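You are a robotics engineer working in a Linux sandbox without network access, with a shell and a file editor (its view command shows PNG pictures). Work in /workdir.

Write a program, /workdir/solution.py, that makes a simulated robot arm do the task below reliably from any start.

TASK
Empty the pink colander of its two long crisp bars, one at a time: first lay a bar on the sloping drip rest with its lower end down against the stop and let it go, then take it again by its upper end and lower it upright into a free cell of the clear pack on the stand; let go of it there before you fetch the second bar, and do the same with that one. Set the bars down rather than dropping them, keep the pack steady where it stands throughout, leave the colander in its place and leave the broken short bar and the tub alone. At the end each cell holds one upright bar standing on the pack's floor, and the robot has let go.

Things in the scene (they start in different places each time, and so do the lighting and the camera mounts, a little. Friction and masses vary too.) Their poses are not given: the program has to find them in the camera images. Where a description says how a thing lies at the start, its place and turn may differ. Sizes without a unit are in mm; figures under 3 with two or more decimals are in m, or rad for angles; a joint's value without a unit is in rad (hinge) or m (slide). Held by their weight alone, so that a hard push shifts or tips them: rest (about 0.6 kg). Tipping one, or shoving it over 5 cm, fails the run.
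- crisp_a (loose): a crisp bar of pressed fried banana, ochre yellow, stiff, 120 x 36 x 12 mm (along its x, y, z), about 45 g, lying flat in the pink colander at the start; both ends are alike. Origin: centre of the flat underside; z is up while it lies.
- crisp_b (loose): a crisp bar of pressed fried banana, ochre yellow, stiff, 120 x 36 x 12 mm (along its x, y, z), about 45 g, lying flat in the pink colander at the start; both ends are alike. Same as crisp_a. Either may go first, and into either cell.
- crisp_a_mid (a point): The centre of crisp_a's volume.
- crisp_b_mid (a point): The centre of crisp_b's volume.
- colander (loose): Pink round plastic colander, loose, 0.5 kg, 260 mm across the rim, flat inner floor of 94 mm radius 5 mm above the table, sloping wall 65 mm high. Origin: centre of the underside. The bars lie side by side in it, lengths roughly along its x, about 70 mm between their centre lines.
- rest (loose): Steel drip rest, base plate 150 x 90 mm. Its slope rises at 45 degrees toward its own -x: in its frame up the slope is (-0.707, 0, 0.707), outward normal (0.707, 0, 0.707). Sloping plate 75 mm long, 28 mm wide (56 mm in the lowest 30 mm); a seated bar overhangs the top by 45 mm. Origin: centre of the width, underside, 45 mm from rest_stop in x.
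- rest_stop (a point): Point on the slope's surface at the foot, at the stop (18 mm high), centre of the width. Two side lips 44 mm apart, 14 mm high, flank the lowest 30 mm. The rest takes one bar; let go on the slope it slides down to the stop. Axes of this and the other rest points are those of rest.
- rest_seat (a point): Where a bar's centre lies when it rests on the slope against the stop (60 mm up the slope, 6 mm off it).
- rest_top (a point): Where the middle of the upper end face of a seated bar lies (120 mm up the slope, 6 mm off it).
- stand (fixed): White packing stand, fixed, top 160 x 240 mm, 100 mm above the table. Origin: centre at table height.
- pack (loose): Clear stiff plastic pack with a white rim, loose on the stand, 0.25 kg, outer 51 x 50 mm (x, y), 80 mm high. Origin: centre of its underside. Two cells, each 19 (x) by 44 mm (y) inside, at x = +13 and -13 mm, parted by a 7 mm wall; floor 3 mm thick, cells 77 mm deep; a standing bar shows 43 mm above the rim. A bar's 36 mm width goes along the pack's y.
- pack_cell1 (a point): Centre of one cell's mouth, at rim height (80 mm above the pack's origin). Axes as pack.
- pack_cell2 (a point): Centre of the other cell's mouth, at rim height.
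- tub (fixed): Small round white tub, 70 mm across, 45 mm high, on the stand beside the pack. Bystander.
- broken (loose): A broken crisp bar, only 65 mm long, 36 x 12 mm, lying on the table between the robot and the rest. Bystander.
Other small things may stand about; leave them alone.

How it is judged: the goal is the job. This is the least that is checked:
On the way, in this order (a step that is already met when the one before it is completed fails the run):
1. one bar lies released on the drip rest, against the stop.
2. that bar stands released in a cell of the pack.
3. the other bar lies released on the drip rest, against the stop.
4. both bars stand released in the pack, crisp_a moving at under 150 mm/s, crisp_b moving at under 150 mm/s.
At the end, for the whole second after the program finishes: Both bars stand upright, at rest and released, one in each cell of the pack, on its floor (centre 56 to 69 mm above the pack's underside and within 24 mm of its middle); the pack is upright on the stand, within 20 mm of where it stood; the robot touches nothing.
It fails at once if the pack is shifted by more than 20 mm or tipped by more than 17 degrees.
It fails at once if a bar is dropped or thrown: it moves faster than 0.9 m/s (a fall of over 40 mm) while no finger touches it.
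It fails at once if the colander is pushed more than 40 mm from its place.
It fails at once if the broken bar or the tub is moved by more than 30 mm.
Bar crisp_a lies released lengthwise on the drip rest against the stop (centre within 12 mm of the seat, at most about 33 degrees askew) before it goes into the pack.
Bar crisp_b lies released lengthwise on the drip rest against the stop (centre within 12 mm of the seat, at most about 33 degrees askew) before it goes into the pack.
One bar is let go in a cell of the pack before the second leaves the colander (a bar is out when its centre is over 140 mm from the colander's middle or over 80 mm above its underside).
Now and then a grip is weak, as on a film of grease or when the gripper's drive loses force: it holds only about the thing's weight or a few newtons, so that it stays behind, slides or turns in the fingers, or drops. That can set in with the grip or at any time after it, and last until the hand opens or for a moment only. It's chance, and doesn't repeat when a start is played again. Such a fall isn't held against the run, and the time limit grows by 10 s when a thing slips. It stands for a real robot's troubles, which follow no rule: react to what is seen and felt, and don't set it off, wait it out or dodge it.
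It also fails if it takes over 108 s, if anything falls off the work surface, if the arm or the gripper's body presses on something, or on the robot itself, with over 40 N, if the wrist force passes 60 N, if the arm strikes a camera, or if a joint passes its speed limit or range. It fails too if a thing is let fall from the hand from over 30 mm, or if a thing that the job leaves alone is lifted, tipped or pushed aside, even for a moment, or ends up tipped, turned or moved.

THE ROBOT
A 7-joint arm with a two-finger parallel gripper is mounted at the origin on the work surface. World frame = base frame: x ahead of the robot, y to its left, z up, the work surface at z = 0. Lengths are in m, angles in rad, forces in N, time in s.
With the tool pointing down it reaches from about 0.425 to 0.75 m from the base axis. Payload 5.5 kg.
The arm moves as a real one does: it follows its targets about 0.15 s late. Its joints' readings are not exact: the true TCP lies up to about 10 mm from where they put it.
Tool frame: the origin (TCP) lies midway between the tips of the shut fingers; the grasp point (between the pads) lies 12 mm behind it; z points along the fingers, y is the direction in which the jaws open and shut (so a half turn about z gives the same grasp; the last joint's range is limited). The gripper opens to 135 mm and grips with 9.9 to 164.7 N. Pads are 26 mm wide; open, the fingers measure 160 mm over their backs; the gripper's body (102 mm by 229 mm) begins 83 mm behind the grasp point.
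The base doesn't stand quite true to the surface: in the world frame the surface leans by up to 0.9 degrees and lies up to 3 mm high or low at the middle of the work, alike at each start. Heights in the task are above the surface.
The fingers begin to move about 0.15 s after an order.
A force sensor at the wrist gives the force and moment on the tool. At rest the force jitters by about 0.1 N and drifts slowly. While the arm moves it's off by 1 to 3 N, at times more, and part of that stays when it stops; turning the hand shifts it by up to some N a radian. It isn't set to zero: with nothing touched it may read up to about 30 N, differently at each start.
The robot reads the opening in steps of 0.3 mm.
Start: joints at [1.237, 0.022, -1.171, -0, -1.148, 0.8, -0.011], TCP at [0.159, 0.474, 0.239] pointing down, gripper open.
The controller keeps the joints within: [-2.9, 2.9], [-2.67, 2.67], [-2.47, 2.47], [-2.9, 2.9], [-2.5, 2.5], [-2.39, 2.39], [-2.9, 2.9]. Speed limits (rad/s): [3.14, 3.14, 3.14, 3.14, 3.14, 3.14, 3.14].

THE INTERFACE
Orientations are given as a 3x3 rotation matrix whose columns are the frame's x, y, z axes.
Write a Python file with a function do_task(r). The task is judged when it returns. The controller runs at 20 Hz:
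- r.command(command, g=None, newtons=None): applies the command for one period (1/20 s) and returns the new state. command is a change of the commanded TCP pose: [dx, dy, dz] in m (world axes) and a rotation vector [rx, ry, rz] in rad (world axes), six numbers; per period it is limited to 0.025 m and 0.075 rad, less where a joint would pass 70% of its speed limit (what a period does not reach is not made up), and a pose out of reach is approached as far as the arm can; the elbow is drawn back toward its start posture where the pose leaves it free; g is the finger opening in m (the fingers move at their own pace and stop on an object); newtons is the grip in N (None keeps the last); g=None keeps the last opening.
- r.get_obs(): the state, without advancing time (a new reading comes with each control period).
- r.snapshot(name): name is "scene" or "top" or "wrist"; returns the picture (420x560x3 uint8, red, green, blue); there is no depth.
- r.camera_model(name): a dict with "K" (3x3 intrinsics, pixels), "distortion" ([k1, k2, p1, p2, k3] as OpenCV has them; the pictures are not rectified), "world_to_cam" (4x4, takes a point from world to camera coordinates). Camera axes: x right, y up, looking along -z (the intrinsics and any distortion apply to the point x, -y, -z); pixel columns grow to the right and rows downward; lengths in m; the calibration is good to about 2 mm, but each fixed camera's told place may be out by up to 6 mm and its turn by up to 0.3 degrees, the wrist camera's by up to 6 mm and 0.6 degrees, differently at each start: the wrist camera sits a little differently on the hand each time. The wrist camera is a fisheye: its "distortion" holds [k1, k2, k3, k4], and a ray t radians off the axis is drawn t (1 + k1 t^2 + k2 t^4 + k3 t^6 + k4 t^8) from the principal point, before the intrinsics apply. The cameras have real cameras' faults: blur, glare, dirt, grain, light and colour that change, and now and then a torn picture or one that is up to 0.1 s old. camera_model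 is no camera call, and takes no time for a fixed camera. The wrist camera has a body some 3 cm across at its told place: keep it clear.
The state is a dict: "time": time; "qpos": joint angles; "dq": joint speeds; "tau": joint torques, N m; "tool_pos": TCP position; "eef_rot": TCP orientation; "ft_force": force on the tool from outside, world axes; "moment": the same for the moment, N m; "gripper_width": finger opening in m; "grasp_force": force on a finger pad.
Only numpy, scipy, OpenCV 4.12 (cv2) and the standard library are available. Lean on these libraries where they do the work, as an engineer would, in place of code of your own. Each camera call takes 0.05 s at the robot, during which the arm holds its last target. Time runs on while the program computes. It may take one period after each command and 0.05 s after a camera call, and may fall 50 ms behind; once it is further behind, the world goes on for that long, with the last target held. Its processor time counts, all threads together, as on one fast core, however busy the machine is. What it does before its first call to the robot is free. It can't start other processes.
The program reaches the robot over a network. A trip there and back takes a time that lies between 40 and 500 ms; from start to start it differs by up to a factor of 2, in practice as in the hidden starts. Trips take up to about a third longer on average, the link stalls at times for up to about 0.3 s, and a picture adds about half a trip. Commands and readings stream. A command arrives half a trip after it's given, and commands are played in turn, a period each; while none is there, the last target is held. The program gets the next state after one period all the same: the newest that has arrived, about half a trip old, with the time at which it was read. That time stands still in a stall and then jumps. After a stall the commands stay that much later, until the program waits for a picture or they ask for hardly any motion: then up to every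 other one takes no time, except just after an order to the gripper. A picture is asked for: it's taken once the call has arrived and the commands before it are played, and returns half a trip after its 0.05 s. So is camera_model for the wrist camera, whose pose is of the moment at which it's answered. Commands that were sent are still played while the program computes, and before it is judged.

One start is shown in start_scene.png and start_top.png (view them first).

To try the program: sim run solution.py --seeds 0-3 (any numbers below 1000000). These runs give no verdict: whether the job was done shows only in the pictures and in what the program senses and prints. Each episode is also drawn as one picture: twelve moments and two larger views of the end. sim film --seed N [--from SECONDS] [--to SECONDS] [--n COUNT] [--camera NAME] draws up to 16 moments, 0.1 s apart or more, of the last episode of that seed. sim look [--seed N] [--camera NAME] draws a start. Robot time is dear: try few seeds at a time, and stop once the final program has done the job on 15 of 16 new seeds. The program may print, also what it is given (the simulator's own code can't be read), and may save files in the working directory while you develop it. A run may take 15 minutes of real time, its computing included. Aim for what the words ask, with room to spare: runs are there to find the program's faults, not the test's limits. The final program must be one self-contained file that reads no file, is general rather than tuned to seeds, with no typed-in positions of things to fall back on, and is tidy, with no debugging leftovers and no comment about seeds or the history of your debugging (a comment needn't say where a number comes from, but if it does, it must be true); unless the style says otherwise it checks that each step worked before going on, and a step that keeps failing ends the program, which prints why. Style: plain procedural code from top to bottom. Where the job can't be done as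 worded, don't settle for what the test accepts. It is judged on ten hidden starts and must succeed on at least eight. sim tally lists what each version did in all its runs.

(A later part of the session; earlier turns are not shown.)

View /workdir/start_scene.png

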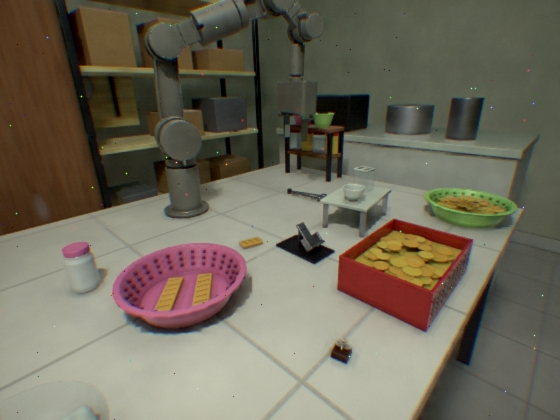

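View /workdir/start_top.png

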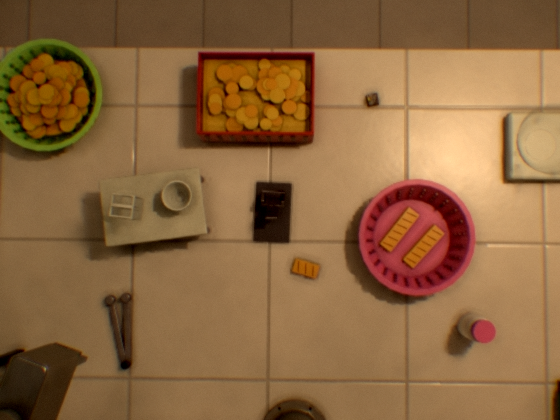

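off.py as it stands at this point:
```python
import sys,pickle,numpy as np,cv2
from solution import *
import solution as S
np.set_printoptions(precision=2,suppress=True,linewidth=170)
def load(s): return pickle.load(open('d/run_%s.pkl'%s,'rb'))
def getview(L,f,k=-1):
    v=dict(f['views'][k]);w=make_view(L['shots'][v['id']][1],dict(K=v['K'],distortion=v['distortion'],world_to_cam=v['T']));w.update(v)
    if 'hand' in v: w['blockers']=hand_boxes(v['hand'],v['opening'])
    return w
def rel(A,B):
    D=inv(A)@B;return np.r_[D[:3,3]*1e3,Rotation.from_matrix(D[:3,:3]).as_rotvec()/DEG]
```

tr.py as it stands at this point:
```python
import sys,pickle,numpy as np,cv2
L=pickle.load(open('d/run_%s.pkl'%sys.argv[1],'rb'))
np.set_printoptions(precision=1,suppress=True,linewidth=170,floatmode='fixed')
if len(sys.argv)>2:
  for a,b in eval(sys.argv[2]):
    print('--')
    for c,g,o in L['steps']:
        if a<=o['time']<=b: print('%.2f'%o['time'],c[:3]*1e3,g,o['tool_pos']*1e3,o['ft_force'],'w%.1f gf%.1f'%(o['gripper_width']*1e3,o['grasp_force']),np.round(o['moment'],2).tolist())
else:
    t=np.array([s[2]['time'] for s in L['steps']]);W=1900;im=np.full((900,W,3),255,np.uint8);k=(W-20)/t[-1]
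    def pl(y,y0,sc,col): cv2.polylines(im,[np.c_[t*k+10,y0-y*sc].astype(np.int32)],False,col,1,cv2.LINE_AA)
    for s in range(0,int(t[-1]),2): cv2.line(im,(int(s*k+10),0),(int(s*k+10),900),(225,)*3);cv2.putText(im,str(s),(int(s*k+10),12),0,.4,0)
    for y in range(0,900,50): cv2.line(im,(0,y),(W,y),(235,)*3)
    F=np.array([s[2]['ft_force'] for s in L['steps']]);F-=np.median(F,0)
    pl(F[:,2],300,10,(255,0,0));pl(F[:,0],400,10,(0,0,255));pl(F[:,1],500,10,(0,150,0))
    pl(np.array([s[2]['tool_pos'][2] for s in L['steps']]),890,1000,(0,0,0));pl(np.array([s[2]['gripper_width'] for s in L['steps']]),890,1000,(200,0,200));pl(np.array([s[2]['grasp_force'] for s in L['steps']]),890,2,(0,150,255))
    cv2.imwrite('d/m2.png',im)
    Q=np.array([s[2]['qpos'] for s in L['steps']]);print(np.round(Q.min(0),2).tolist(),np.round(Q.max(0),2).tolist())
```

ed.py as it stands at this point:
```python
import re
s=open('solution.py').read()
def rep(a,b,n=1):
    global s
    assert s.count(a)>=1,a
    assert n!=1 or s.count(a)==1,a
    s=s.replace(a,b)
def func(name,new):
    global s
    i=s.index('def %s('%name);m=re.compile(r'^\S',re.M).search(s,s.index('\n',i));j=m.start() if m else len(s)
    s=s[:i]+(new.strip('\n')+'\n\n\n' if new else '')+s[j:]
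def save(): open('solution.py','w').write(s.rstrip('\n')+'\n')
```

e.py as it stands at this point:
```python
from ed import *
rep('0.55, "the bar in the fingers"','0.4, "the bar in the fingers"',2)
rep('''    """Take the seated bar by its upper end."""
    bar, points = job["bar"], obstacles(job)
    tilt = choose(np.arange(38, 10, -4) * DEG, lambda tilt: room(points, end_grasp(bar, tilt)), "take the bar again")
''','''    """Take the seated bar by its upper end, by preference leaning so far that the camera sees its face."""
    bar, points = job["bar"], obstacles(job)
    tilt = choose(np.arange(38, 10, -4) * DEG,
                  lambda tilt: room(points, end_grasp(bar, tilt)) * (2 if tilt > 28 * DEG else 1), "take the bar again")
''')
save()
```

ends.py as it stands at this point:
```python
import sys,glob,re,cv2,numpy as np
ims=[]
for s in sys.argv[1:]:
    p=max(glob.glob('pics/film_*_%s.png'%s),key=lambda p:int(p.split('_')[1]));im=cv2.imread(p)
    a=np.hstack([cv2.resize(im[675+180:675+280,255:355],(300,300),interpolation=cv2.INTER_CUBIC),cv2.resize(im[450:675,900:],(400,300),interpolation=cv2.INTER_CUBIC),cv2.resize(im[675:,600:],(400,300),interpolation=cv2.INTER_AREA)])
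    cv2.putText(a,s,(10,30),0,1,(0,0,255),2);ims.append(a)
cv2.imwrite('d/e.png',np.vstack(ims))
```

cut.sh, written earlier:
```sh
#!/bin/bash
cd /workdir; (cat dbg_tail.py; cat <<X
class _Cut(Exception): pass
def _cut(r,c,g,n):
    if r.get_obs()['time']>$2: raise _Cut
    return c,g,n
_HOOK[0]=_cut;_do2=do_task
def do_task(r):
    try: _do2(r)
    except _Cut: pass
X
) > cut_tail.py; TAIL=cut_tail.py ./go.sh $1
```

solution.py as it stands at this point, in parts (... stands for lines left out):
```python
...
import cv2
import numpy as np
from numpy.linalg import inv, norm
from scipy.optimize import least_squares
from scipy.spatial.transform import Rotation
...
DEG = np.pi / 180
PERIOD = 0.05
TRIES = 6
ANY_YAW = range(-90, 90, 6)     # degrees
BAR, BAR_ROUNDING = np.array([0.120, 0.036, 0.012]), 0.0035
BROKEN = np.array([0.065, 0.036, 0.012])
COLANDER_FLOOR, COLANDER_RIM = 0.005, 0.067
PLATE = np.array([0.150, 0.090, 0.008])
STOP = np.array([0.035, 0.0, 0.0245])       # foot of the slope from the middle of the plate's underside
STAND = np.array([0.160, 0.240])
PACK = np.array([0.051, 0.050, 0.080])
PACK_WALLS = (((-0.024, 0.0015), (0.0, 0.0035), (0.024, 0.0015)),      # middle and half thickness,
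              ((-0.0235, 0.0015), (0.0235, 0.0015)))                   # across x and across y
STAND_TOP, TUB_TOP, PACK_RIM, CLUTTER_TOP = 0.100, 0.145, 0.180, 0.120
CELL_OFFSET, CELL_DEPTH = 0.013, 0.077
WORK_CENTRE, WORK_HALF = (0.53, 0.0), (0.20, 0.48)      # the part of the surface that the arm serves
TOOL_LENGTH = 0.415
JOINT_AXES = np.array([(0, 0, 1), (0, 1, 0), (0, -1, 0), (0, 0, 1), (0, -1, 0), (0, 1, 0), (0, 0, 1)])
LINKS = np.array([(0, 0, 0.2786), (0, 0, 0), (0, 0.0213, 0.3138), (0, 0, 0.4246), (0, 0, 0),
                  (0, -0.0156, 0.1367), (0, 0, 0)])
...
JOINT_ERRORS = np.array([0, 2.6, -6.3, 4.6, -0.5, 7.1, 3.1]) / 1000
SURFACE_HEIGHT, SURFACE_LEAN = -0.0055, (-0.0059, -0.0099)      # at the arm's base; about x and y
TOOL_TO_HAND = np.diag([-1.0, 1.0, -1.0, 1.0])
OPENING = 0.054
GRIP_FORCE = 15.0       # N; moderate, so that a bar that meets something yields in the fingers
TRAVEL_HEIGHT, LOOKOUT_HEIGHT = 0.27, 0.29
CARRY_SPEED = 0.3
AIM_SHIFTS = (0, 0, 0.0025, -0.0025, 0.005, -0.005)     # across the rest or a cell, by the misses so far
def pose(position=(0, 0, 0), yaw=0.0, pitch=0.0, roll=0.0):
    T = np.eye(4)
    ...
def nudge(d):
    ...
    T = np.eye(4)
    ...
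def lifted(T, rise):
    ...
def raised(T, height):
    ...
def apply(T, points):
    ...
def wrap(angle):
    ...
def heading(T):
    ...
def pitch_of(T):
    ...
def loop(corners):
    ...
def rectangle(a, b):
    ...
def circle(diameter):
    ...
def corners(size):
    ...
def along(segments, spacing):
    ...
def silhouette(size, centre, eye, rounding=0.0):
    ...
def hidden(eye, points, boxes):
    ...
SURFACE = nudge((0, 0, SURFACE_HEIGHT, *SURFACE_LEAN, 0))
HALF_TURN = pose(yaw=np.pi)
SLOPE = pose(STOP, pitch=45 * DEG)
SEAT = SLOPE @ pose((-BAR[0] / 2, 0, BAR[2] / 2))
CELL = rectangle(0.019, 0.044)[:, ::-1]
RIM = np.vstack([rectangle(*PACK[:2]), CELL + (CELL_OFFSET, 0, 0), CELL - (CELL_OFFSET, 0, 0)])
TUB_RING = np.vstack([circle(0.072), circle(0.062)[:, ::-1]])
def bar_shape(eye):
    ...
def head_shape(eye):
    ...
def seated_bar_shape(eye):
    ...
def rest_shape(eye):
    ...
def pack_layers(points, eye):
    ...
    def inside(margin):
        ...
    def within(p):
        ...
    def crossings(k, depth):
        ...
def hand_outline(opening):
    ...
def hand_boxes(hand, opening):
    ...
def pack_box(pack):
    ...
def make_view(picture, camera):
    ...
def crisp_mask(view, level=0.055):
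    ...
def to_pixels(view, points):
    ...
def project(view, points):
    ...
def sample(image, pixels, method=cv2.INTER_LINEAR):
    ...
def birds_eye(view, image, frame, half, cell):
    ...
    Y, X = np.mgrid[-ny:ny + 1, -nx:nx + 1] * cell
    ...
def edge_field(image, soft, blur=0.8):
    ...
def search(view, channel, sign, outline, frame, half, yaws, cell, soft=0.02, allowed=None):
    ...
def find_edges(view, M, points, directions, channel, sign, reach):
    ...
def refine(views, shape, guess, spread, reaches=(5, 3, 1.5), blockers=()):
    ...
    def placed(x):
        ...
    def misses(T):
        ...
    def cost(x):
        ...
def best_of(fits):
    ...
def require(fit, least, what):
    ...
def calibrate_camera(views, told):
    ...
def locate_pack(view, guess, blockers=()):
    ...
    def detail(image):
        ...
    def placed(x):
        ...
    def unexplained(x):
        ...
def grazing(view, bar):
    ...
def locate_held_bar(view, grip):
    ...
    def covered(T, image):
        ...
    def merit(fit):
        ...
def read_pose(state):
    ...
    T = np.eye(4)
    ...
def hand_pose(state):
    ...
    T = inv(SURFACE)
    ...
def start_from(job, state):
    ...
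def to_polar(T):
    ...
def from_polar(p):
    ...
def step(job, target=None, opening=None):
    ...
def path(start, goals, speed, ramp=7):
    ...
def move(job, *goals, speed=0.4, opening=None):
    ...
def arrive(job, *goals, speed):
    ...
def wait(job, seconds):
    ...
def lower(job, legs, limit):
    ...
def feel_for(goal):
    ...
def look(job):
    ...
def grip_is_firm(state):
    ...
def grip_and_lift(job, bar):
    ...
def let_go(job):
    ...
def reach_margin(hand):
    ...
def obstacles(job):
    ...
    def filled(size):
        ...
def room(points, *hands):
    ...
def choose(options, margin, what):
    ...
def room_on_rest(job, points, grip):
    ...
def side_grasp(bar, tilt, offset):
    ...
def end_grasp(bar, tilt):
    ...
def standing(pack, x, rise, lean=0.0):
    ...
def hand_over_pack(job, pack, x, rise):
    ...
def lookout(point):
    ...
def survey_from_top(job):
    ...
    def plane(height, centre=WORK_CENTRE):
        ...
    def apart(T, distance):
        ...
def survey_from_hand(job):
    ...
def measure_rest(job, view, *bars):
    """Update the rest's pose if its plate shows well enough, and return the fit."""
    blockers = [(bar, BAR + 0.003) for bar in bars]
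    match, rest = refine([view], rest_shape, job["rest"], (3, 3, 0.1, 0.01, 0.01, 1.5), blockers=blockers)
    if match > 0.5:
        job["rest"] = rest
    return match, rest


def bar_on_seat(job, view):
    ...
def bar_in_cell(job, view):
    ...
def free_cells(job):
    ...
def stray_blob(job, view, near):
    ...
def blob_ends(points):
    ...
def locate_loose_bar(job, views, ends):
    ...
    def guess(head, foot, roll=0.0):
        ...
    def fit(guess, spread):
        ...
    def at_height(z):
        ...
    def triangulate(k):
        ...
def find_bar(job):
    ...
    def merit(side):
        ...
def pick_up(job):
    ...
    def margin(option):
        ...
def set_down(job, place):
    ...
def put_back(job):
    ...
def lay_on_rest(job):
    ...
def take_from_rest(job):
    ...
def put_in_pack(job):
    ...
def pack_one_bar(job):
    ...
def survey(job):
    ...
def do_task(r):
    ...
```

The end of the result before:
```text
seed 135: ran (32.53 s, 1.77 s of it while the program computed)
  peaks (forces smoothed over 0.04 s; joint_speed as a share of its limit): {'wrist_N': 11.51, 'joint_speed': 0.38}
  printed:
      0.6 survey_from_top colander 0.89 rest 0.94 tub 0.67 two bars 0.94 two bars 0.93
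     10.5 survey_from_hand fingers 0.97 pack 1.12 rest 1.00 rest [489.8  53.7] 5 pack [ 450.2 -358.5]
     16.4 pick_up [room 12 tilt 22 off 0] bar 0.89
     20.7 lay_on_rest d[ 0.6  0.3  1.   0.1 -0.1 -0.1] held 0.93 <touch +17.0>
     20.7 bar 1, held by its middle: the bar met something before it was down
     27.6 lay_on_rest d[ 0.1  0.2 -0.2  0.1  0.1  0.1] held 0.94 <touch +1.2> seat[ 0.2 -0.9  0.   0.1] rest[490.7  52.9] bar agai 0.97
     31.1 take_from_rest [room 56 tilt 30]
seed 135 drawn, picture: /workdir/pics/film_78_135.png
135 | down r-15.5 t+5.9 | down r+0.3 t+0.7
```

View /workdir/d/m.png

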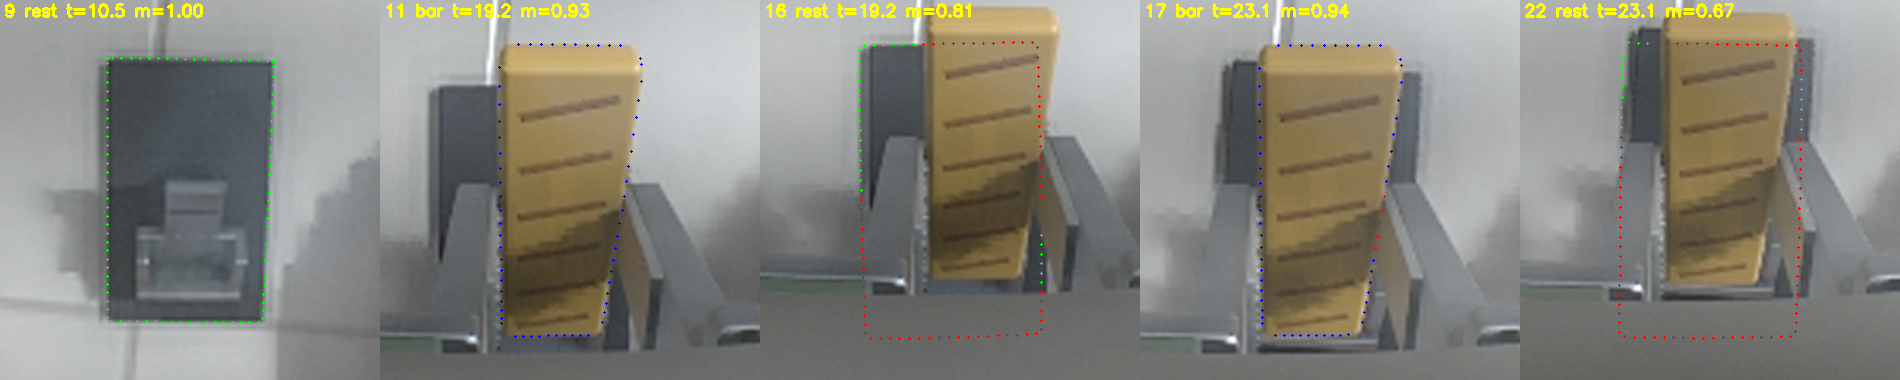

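```bash
cd /workdir && python3 - <<'X'
from off import *
L=load(135)
for i,f in enumerate(L['fits']):
    if f['by']=='measure_rest':
        v=f['views'][0];print(i,'%.1f m%.2f'%(f['t'],f['m']),f['T'][:2,3]*1e3,'%.1f'%(heading(f['T'])/DEG),'change',rel(f['guess'],f['T'])[[0,1,5]],'hand',v['hand'][:3,3]*1e3,'%.1f'%(heading(v['hand'])/DEG))
print()
for s in (126,125,134,7,12,13,19,26,100,104,103,1,9,11,5,23,114,117):
    L=load(s);fs=[f for f in L['fits'] if f['by']=='measure_rest']
    print(s,' | '.join('%.2f %s'%(f['m'],np.round(rel(fs[0]['T'],f['T'])[[0,1,5]],1).tolist()) for f in fs[1:5]))
X
python3 tr.py 135 "[(18.9,23.2)]" | awk 'NR%3==0' | cut -c1-90
```

```text
9 10.5 m1.00 [489.76  53.74] 4.7 change [-0.36  0.18  0.66] hand [484.12  43.4  290.11] 5.3
16 19.2 m0.81 [491.77  49.14] 5.6 change [ 1.62 -4.75  0.93] hand [473.63  53.88 124.3 ] 4.7
22 23.1 m0.67 [491.19  50.83] 4.7 change [-0.41  1.74 -0.89] hand [476.55  45.06 124.07] 5.6
23 27.6 m1.00 [490.72  52.88] 3.8 change [-0.3   2.08 -0.9 ] hand [479.59  50.42 119.07] 4.8

126 0.95 [2.3, -0.6, 0.2] | 1.00 [1.1, -0.0, -0.0] | 1.00 [2.1, -1.5, -0.4] | 1.00 [1.7, -0.4, -0.4]
125 1.00 [2.0, -0.1, -0.1] | 0.94 [0.9, 0.4, -0.1] | 1.00 [2.6, -0.1, -0.3] | 1.00 [2.5, 0.6, -0.3]
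134 0.87 [1.2, 0.2, -0.3] | 0.98 [1.3, -0.7, -0.2] | 1.00 [2.9, -0.3, -0.1] | 1.00 [2.1, -1.0, -0.3]
7 1.00 [1.5, -0.4, -0.2] | 1.00 [0.2, -0.3, -0.2] | 1.00 [1.7, -0.4, -0.3] | 1.00 [0.2, -0.6, -0.3]
12 1.00 [1.7, -0.4, -0.2] | 1.00 [1.6, 0.1, -0.0] | 1.00 [2.8, 0.0, -0.5] | 1.00 [2.6, 0.8, -0.5]
13 0.86 [1.6, -2.0, 1.3] | 0.93 [0.5, -0.0, 0.2] | 0.89 [1.3, -2.2, 1.4] | 0.97 [0.3, 0.4, 0.2]
19 1.00 [2.3, -0.2, 0.1] | 1.00 [2.0, 0.4, 0.1] | 1.00 [2.8, 0.2, 0.3] | 1.00 [2.7, 0.5, 0.2]
26 0.83 [1.0, -0.1, 1.0] | 1.00 [2.3, -0.1, 0.8] | 0.94 [4.6, 0.8, 1.2] | 1.00 [5.6, 0.0, 1.3]
100 1.00 [1.3, -0.7, -0.1] | 1.00 [0.2, -0.3, 0.1] | 1.00 [1.2, -0.9, -0.2] | 1.00 [-0.5, -0.8, -0.0]
104 1.00 [0.9, -0.5, 0.2] | 1.00 [1.5, -0.8, -0.1] | 1.00 [2.1, -1.1, -0.2] | 1.00 [2.6, -0.7, -0.5]
103 1.00 [0.7, -0.7, 0.0] | 1.00 [0.0, -1.7, -0.1] | 0.85 [-0.5, -0.6, -0.2] | 1.00 [-0.1, -0.4, -0.2]
1 1.00 [0.9, -0.1, 0.2] | 1.00 [0.9, -0.0, 0.0] | 1.00 [1.2, -0.4, 0.1] | 1.00 [0.5, -0.2, 0.1]
9 0.92 [1.3, -0.1, 0.2] | 1.00 [1.5, -0.2, -0.2] | 0.96 [2.5, -0.3, -0.4] | 1.00 [3.4, -0.4, -0.9]
11 1.00 [1.4, -0.2, -0.1] | 1.00 [2.4, 0.3, -0.3] | 1.00 [3.5, -0.5, -0.6] | 1.00 [4.4, -0.1, -0.8]
5 0.91 [1.4, -2.8, 1.0] | 1.00 [0.5, -0.1, 0.0] | 1.00 [3.1, -0.9, -0.2] | 1.00 [2.9, -0.1, -0.8]
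23 0.96 [0.6, -0.5, -0.2] | 1.00 [-0.2, 0.7, -0.0] | 1.00 [0.1, -0.5, -0.5] | 1.00 [0.4, 0.3, -0.4]
114 0.95 [-1.8, -0.7, 0.1] | 1.00 [-1.2, -0.0, 0.3]
117 1.00 [-1.8, -0.5, -0.3] | 1.00 [-4.2, 0.1, -0.0]
19.48 [0.0 0.0 0.0] None [479.9  51.9 125.2] [-16.8  -3.0 -17.6] w35.8 gf15.0 [0.02, -0.68
19.62 [ 1.9 -0.6 -1.7] None [480.1  51.7 125.1] [-16.8  -2.8 -17.6] w35.8 gf15.0 [0.05, -0
19.77 [ 2.4 -0.8 -4.0] None [480.4  51.5 124.7] [-17.5  -3.0 -17.3] w35.8 gf15.0 [0.04, -0
19.93 [ 1.2 -0.4 -3.6] None [484.8  50.5 120.8] [-16.8  -2.5 -17.0] w35.8 gf15.0 [0.09, -0
20.07 [ 0.0 -0.0 -1.6] None [490.9  48.0 111.4] [-16.3  -1.8 -17.5] w35.8 gf15.0 [0.05, -0
20.23 [-0.0 -0.0 -0.9] None [497.0  46.5 100.9] [-16.7  -2.6 -18.2] w35.8 gf15.0 [0.05, -0
20.38 [ 0.0 -0.0 -1.3] None [499.9  46.4  95.6] [-16.6  -2.9 -17.8] w35.8 gf15.0 [0.06, -0
20.52 [ 0.0 -0.0 -1.3] None [498.6  46.2  91.6] [-16.8  -2.8 -17.0] w35.8 gf15.0 [0.06, -0
20.68 [ 0.0 -0.0 -1.3] None [498.0  46.1  87.3] [-14.9  -3.1 -15.0] w35.8 gf15.0 [0.04, -0
20.82 [-0.1  0.0  2.1] None [497.7  46.0  83.3] [-15.5  -3.0 -15.8] w35.8 gf15.0 [0.03, -0
20.98 [-0.2  0.1  8.6] None [497.5  45.8  81.3] [-16.4  -2.7 -17.2] w35.8 gf15.0 [0.12, -0
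21.12 [-0.4  0.1 15.0] None [499.8  44.9  84.2] [-16.0  -2.5 -18.9] w35.8 gf15.0 [0.07, -0
21.26 [-0.4  0.1 15.0] None [499.2  44.9  99.8] [-16.5  -3.5 -20.4] w35.8 gf15.0 [0.07, -0
21.43 [-0.3  0.1 15.0] None [498.8  45.1 140.6] [-16.0  -2.5 -18.7] w35.8 gf15.0 [0.06, -0
21.57 [-5.3 -0.3  9.8] None [498.5  44.9 182.0] [-16.4  -2.7 -18.8] w35.8 gf15.0 [0.06, -0
21.73 [-6.4 -0.4 -0.7] None [495.7  44.5 232.0] [-16.0  -3.0 -15.2] w35.8 gf15.0 [0.06, -0
21.87 [ -1.9  -0.2 -10.4] None [487.8  44.0 262.8] [-14.4  -3.2 -17.6] w35.8 gf15.0 [0.07,
22.02 [  3.5   0.2 -14.5] None [467.4  42.2 280.3] [-17.7  -3.0 -14.5] w35.8 gf15.0 [0.03,
22.18 [  3.4   0.2 -14.5] None [455.8  40.7 261.5] [-18.1  -2.5 -16.6] w35.8 gf15.0 [0.05,
22.32 [ 2.1  0.1 -9.2] None [458.6  40.6 225.7] [-18.4  -4.1 -16.6] w35.8 gf15.0 [0.04, -0
22.48 [ 0.6  0.0 -3.0] None [468.1  41.1 186.1] [-17.1  -2.7 -17.7] w35.8 gf15.0 [0.07, -0
22.62 [0.0 0.0 0.0] None [475.8  41.5 153.8] [-16.0  -2.8 -19.2] w35.8 gf15.0 [0.08, -0.72
22.77 [0.0 0.0 0.0] None [480.7  41.8 132.3] [-16.8  -3.3 -18.1] w35.8 gf15.0 [0.02, -0.75
```

```bash
cd /workdir && cat > e.py <<'X'
from ed import *
rep('''    """Update the rest's pose if its plate shows well enough, and return the fit."""''','''    """Fit the rest's plate and return the fit. Where bars hide much of it, only a close match is taken over."""''')
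rep('''    if match > 0.5:
        job["rest"] = rest''','''    if match > (0.93 if bars else 0.5):
        job["rest"] = rest''')
save()
X
python3 e.py; awk 'length>120{print FILENAME": "FNR": "length}' solution.py; cp solution.py sol_v10.py; sim run solution.py --seeds 134-135 | grep -v drawn; sim run solution.py --seeds 136-139 | grep -v drawn; python3 ends.py 134 135 136 137 138 139
```

View /workdir/d/e.png

```text
seed 134: ran (70.16 s, 2.38 s of it while the program computed)
  peaks (forces smoothed over 0.04 s; joint_speed as a share of its limit): {'wrist_N': 16.24, 'joint_speed': 0.55}
  printed:
    both bars stand in the pack
seed 135: ran (79.57 s, 2.69 s of it while the program computed)
  peaks (forces smoothed over 0.04 s; joint_speed as a share of its limit): {'wrist_N': 10.51, 'joint_speed': 0.51}
  printed:
    bar 2, held by its end: the bar has turned in the fingers
    both bars stand in the pack
2 run
seed 136: ran (84.82 s, 2.48 s of it while the program computed)
  peaks (forces smoothed over 0.04 s; joint_speed as a share of its limit): {'wrist_N': 7.73, 'joint_speed': 0.61}
  printed:
    bar 1, lying: the bar slipped out of the fingers
    both bars stand in the pack
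seed 137: ran (76.94 s, 2.33 s of it while the program computed)
  peaks (forces smoothed over 0.04 s; joint_speed as a share of its limit): {'wrist_N': 10.14, 'joint_speed': 0.48}
  printed:
    both bars stand in the pack
seed 138: ran (71.4 s, 2.3 s of it while the program computed)
  peaks (forces smoothed over 0.04 s; joint_speed as a share of its limit): {'wrist_N': 20.84, 'joint_speed': 0.54}
  printed:
    both bars stand in the pack
seed 139: ran (87.53 s, 2.52 s of it while the program computed)
  peaks (forces smoothed over 0.04 s; joint_speed as a share of its limit): {'wrist_N': 13.97, 'joint_speed': 0.64}
  printed:
    bar 1, lying: the bar slipped out of the fingers
    both bars stand in the pack
4 run
```

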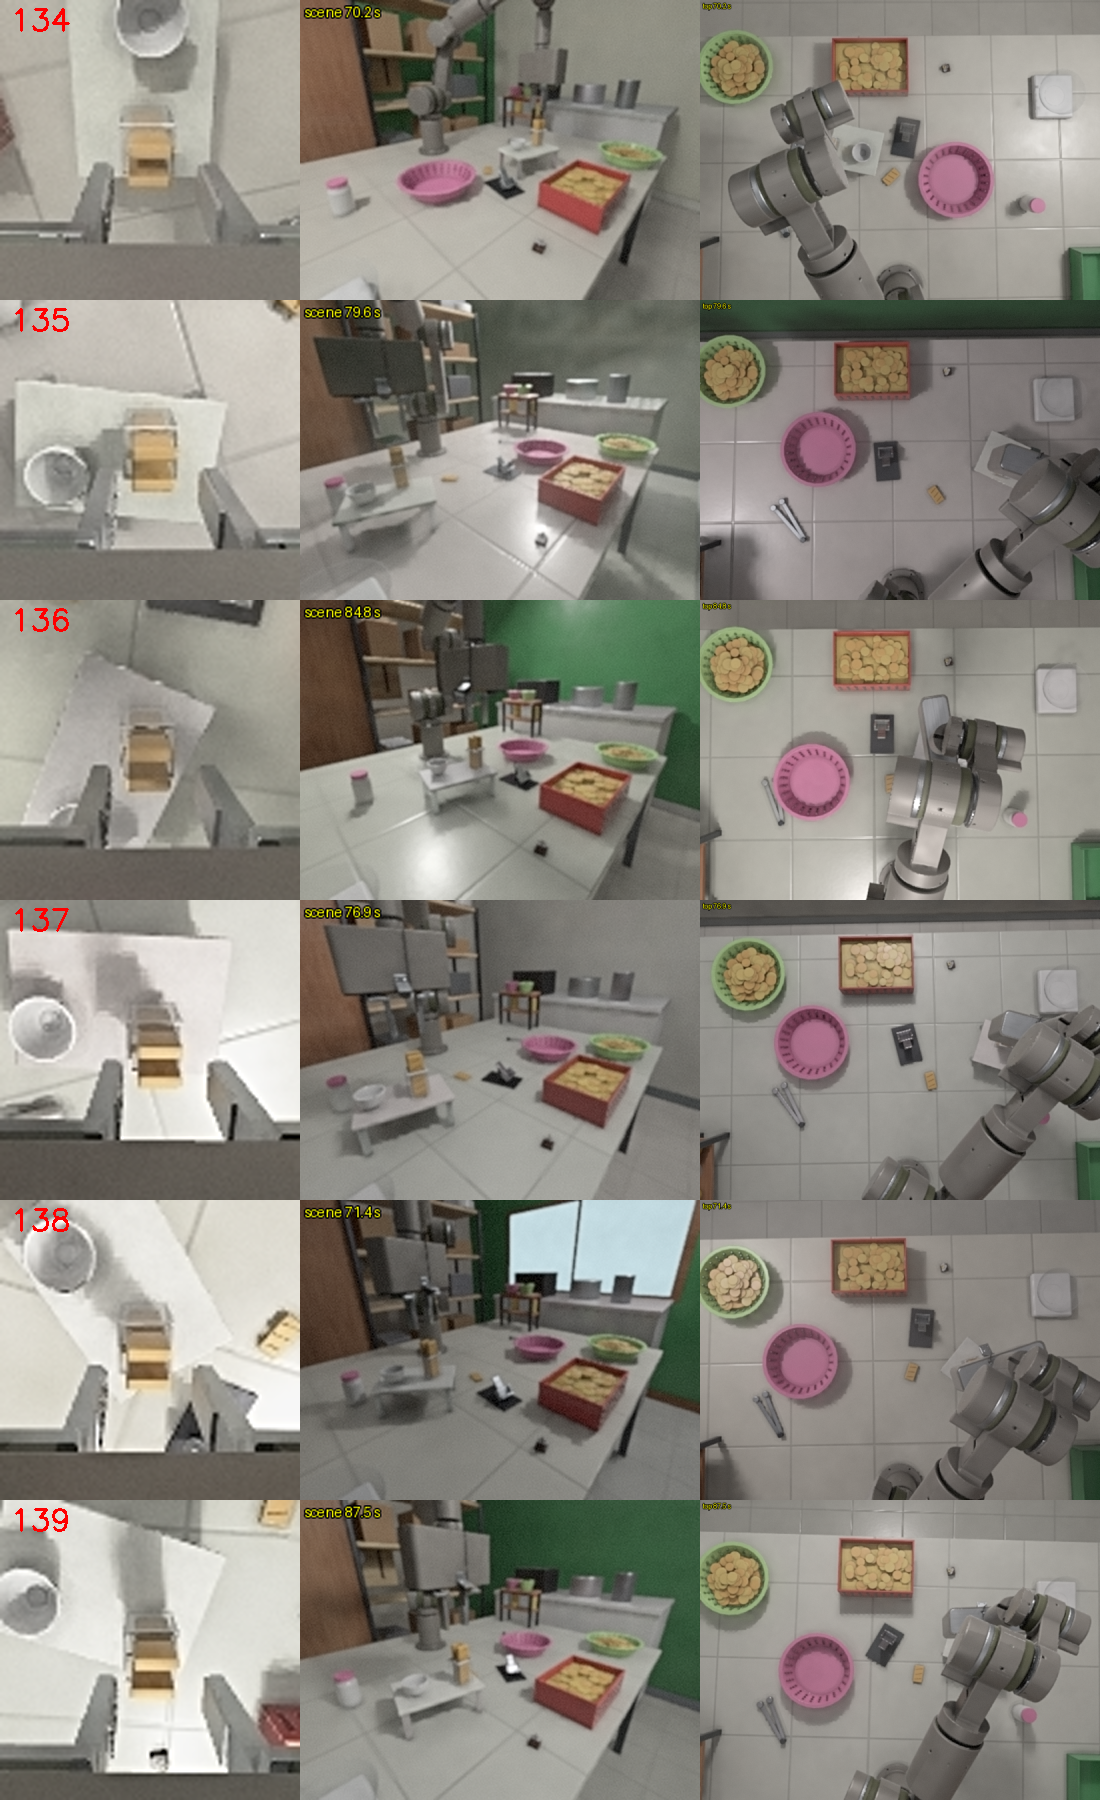

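```bash
cd /workdir && sim run solution.py --seeds 140-143 | grep -v drawn; python3 ends.py 140 141 142 143
```

View /workdir/d/e.png

```text
seed 140: ran (73.11 s, 2.48 s of it while the program computed)
  peaks (forces smoothed over 0.04 s; joint_speed as a share of its limit): {'wrist_N': 13.48, 'joint_speed': 0.66}
  printed:
    both bars stand in the pack
seed 141: ran (72.2 s, 2.4 s of it while the program computed)
  peaks (forces smoothed over 0.04 s; joint_speed as a share of its limit): {'wrist_N': 11.47, 'joint_speed': 0.63}
  printed:
    both bars stand in the pack
seed 142: ran (68.88 s, 2.38 s of it while the program computed)
  peaks (forces smoothed over 0.04 s; joint_speed as a share of its limit): {'wrist_N': 19.74, 'joint_speed': 0.6}
  printed:
    both bars stand in the pack
seed 143: ran (75.72 s, 2.38 s of it while the program computed)
  peaks (forces smoothed over 0.04 s; joint_speed as a share of its limit): {'wrist_N': 15.88, 'joint_speed': 0.54}
  printed:
    both bars stand in the pack
4 run
```

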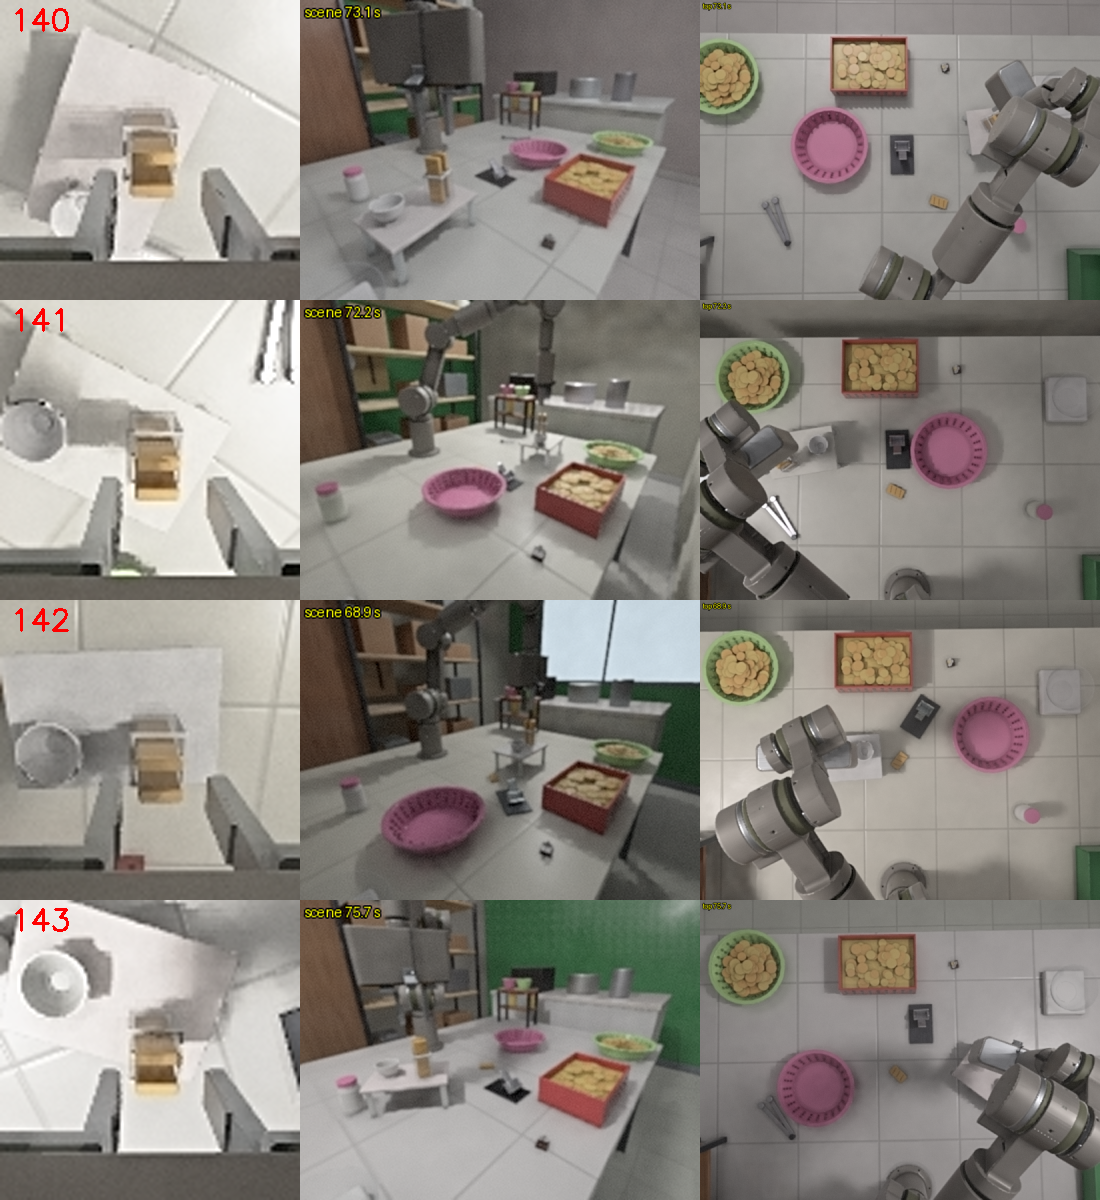

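```bash
cd /workdir && sim run solution.py --seeds 144-147 | grep -v drawn; python3 ends.py 144 145 146 147
```

View /workdir/d/e.png

```text
seed 144: ran (74.06 s, 2.31 s of it while the program computed)
  peaks (forces smoothed over 0.04 s; joint_speed as a share of its limit): {'wrist_N': 13.53, 'joint_speed': 0.5}
  printed:
    both bars stand in the pack
seed 145: ran (29.14 s, 6.43 s of it while the program computed)
  peaks (forces smoothed over 0.04 s; joint_speed as a share of its limit): {'wrist_N': 2.19, 'joint_speed': 0.19}
  printed:
    survey: cannot make out the pack (score 0.29)
    survey: cannot make out the pack (score 0.31)
    survey: cannot make out the pack (score 0.32)
    survey: cannot make out the pack (score 0.30)
    survey: cannot make out the pack (score 0.29)
    survey: cannot make out the pack (score 0.30)
    gave up after 6 tries, for the reasons above
seed 146: ran (72.43 s, 2.36 s of it while the program computed)
  peaks (forces smoothed over 0.04 s; joint_speed as a share of its limit): {'wrist_N': 13.81, 'joint_speed': 0.49}
  printed:
    both bars stand in the pack
seed 147: ran (68.68 s, 2.3 s of it while the program computed)
  peaks (forces smoothed over 0.04 s; joint_speed as a share of its limit): {'wrist_N': 18.6, 'joint_speed': 0.52}
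  printed:
    both bars stand in the pack
4 run
```

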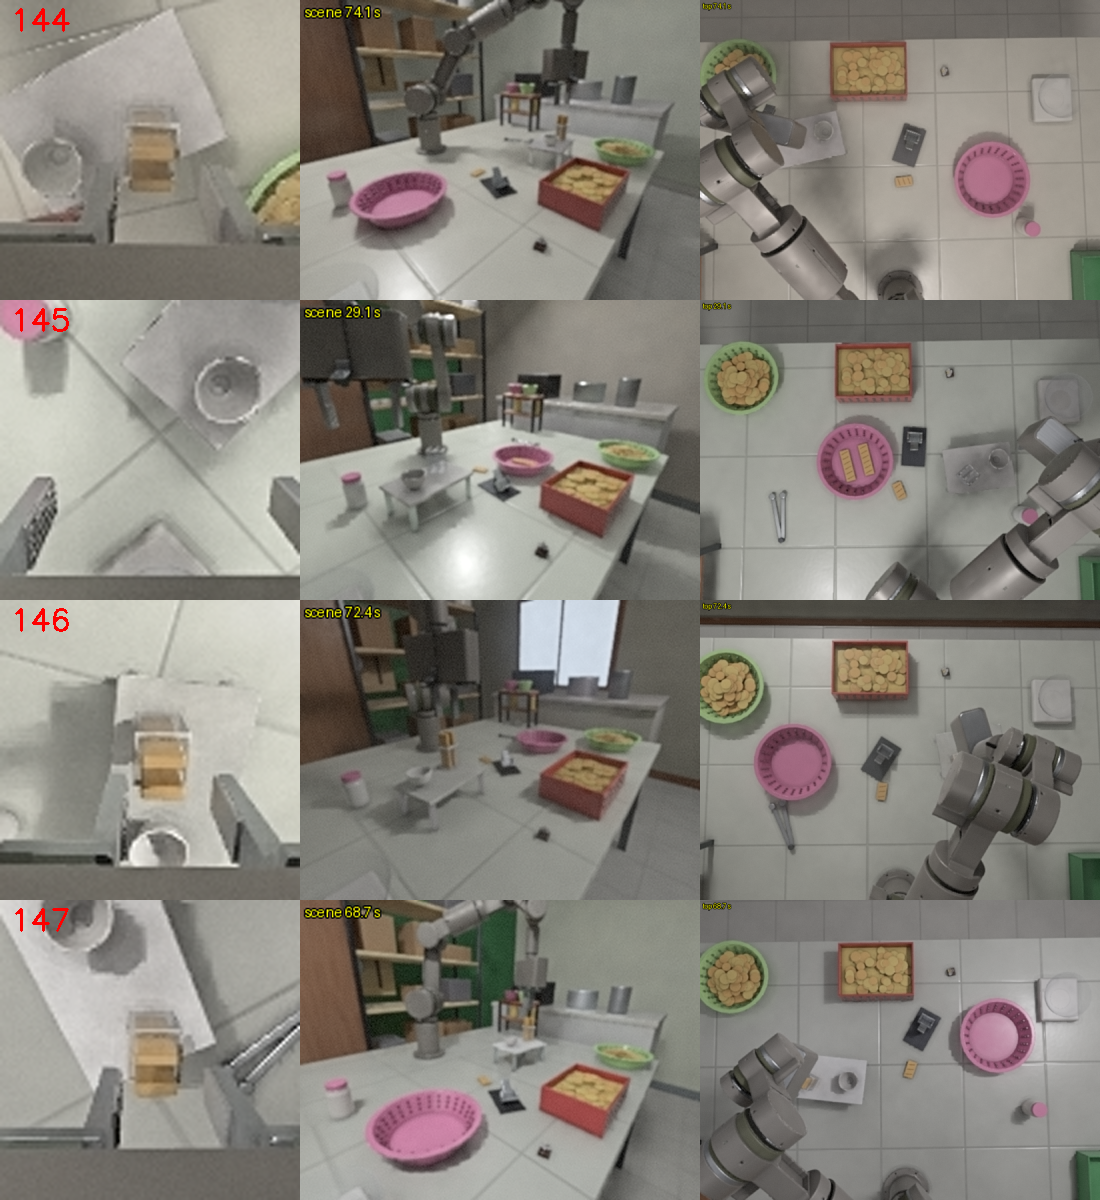

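```bash
cd /workdir && ./cut.sh 145 7; python3 - <<'X'
from off import *
L=load(145)
ims=[]
for k in (0,2):
    v=make_view(L['shots'][k][1],dict(K=0,distortion=0,world_to_cam=0));a=np.clip(v['colour'][...,::-1]*150,0,255).astype(np.uint8).copy()
    if k==2:
        for f in L['fits']:
            if f['by']=='pack' and f['views'][0]['id']==2:
                print(f['m'],f['T'][:3,3])
                for u in project(f['views'][0],apply(f['T'],along(RIM,.006)[0])): cv2.circle(a,tuple(np.rint(u).astype(int)),0,(0,0,255))
    ims.append(cv2.resize(a[60:330,300:560] if k==0 else a[30:300,130:430],None,fx=3.3,fy=3.3,interpolation=cv2.INTER_CUBIC))
cv2.imwrite('d/m.png',np.hstack(ims))
X
```

View /workdir/d/m.png

```text
seed 145: ran (8.92 s, 1.23 s of it while the program computed)
  peaks (forces smoothed over 0.04 s; joint_speed as a share of its limit): {'wrist_N': 1.99, 'joint_speed': 0.19}
  printed:
      0.5 survey_from_top colander 0.87 rest 0.95 tub 0.54 two bars 0.93 two bars 0.92
      7.5 survey_from_hand fingers 0.95 pack 0.29
      7.5 survey: cannot make out the pack (score 0.29)
      7.5 survey_from_hand
seed 145 drawn, picture: /workdir/pics/film_93_145.png
0.16591770055856203 [ 0.48 -0.42  0.18]
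0.09287485683318397 [ 0.5  -0.15  0.18]
0.1547060717814548 [ 0.47 -0.42  0.18]
0.12787905108515518 [ 0.47 -0.42  0.18]
0.12397151492705849 [ 0.46 -0.38  0.18]
```

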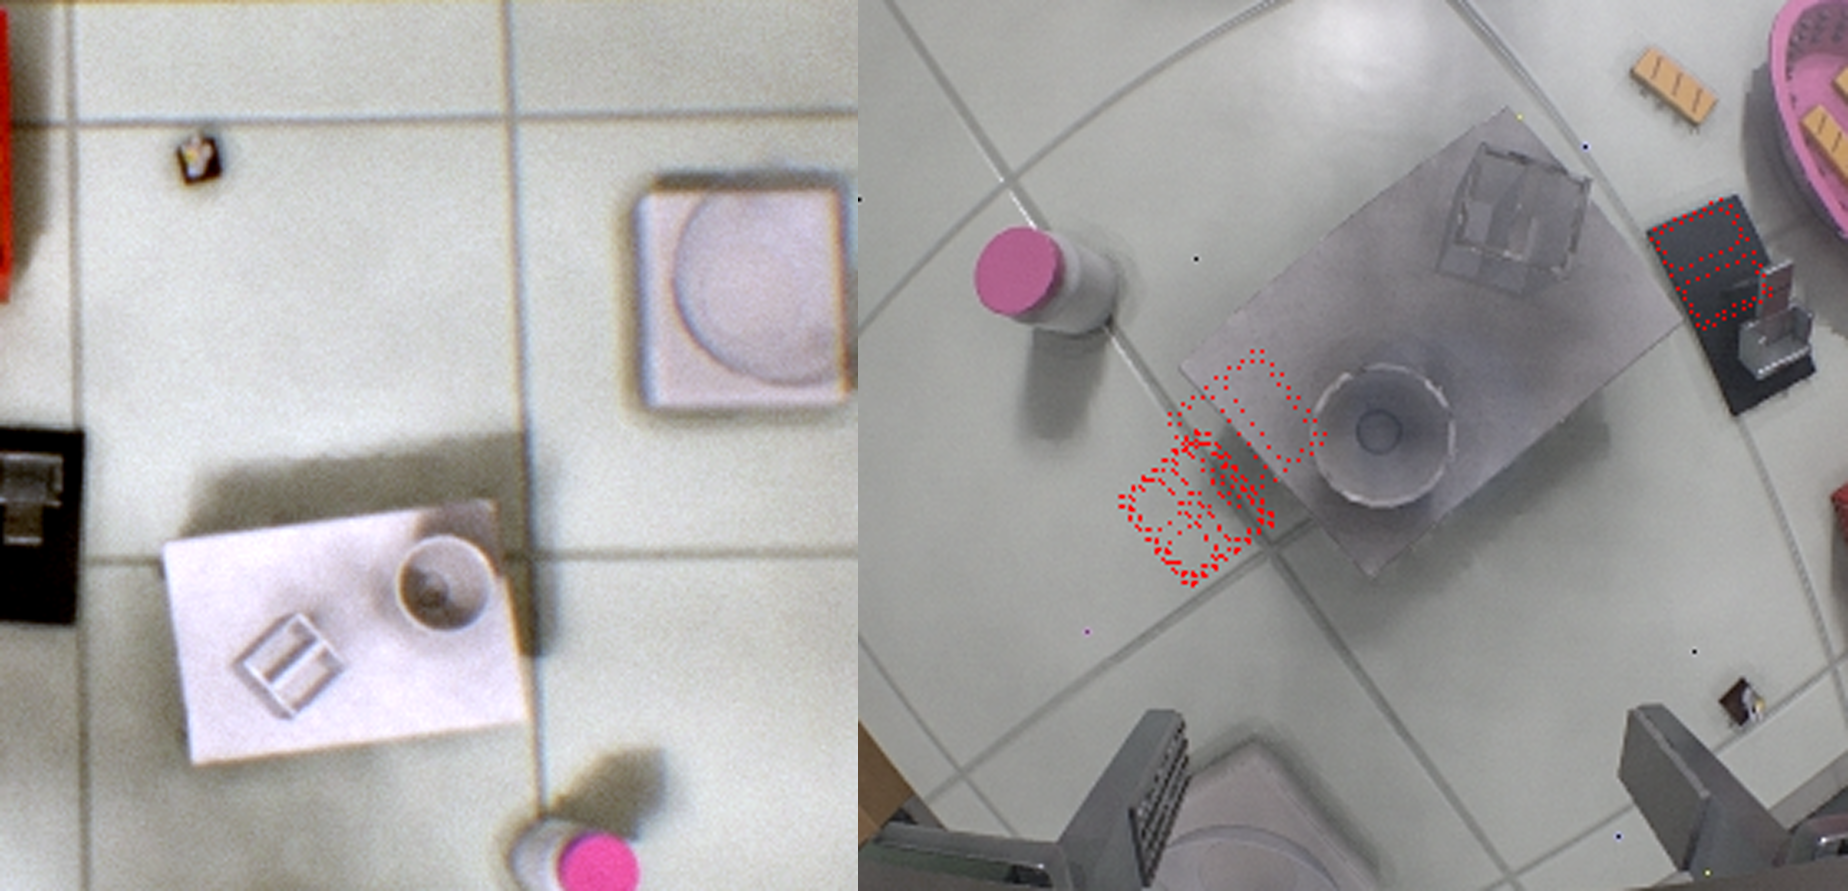

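```bash
cd /workdir && cat > t31.py <<'X'
from off import *
import time
# the top camera's told model is not logged with the picture: take it from the start of a run
print([k for k in load(145)], load(145)['job'].keys())
import glob;print(glob.glob('d/*.pkl'))
X
python3 t31.py; grep -n "camera_model" probe*.py | head
```

```text
['steps', 'shots', 'fits', 'marks', 'job'] dict_keys(['camera', 'mount', 'grip', 'packed', 'target', 'sent', 'colander', 'rest', 'tub', 'broken', 'waiting', 'clutter'])
['d/q_9.pkl', 'd/run_5.pkl', 'd/q_17.pkl', 'd/ba4_1e-7_1e-7_1e-4.pkl', 'd/run_126.pkl', 'd/run_135.pkl', 'd/p0_0_3514.pkl', 'd/run_125.pkl', 'd/p0_1_3545.pkl', 'd/run_114.pkl', 'd/run_26.pkl', 'd/q_11.pkl', 'd/run_118.pkl', 'd/run_23.pkl', 'd/run_104.pkl', 'd/run_7.pkl', 'd/run_19.pkl', 'd/run_11.pkl', 'd/ba1.pkl', 'd/run_10.pkl', 'd/run_145.pkl', 'd/ba4_0.005_1e-7_1.pkl', 'd/run_1.pkl', 'd/run_17.pkl', 'd/q_1.pkl', 'd/q_2.pkl', 'd/run_3.pkl', 'd/ba2.pkl', 'd/ba3.pkl', 'd/run_117.pkl', 'd/p1.pkl', 'd/run_134.pkl', 'd/run_12.pkl', 'd/run_8.pkl', 'd/run_100.pkl', 'd/run_103.pkl', 'd/run_13.pkl', 'd/ba4_1e-7_1e-7_1.pkl', 'd/ba4_0.005_0.002_1.pkl', 'd/run_0.pkl', 'd/q_18.pkl', 'd/run_9.pkl', 'd/held.pkl']
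probe0.py:7:        im=r.snapshot(n); m=r.camera_model(n); print(n,m, r.get_obs()['time'])
probe1.py:23:            im=r.snapshot(nm);m=r.camera_model(nm);o=r.get_obs()
probe2.py:95:        im=r.snapshot(nm);m=r.camera_model(nm);o=r.get_obs()
```

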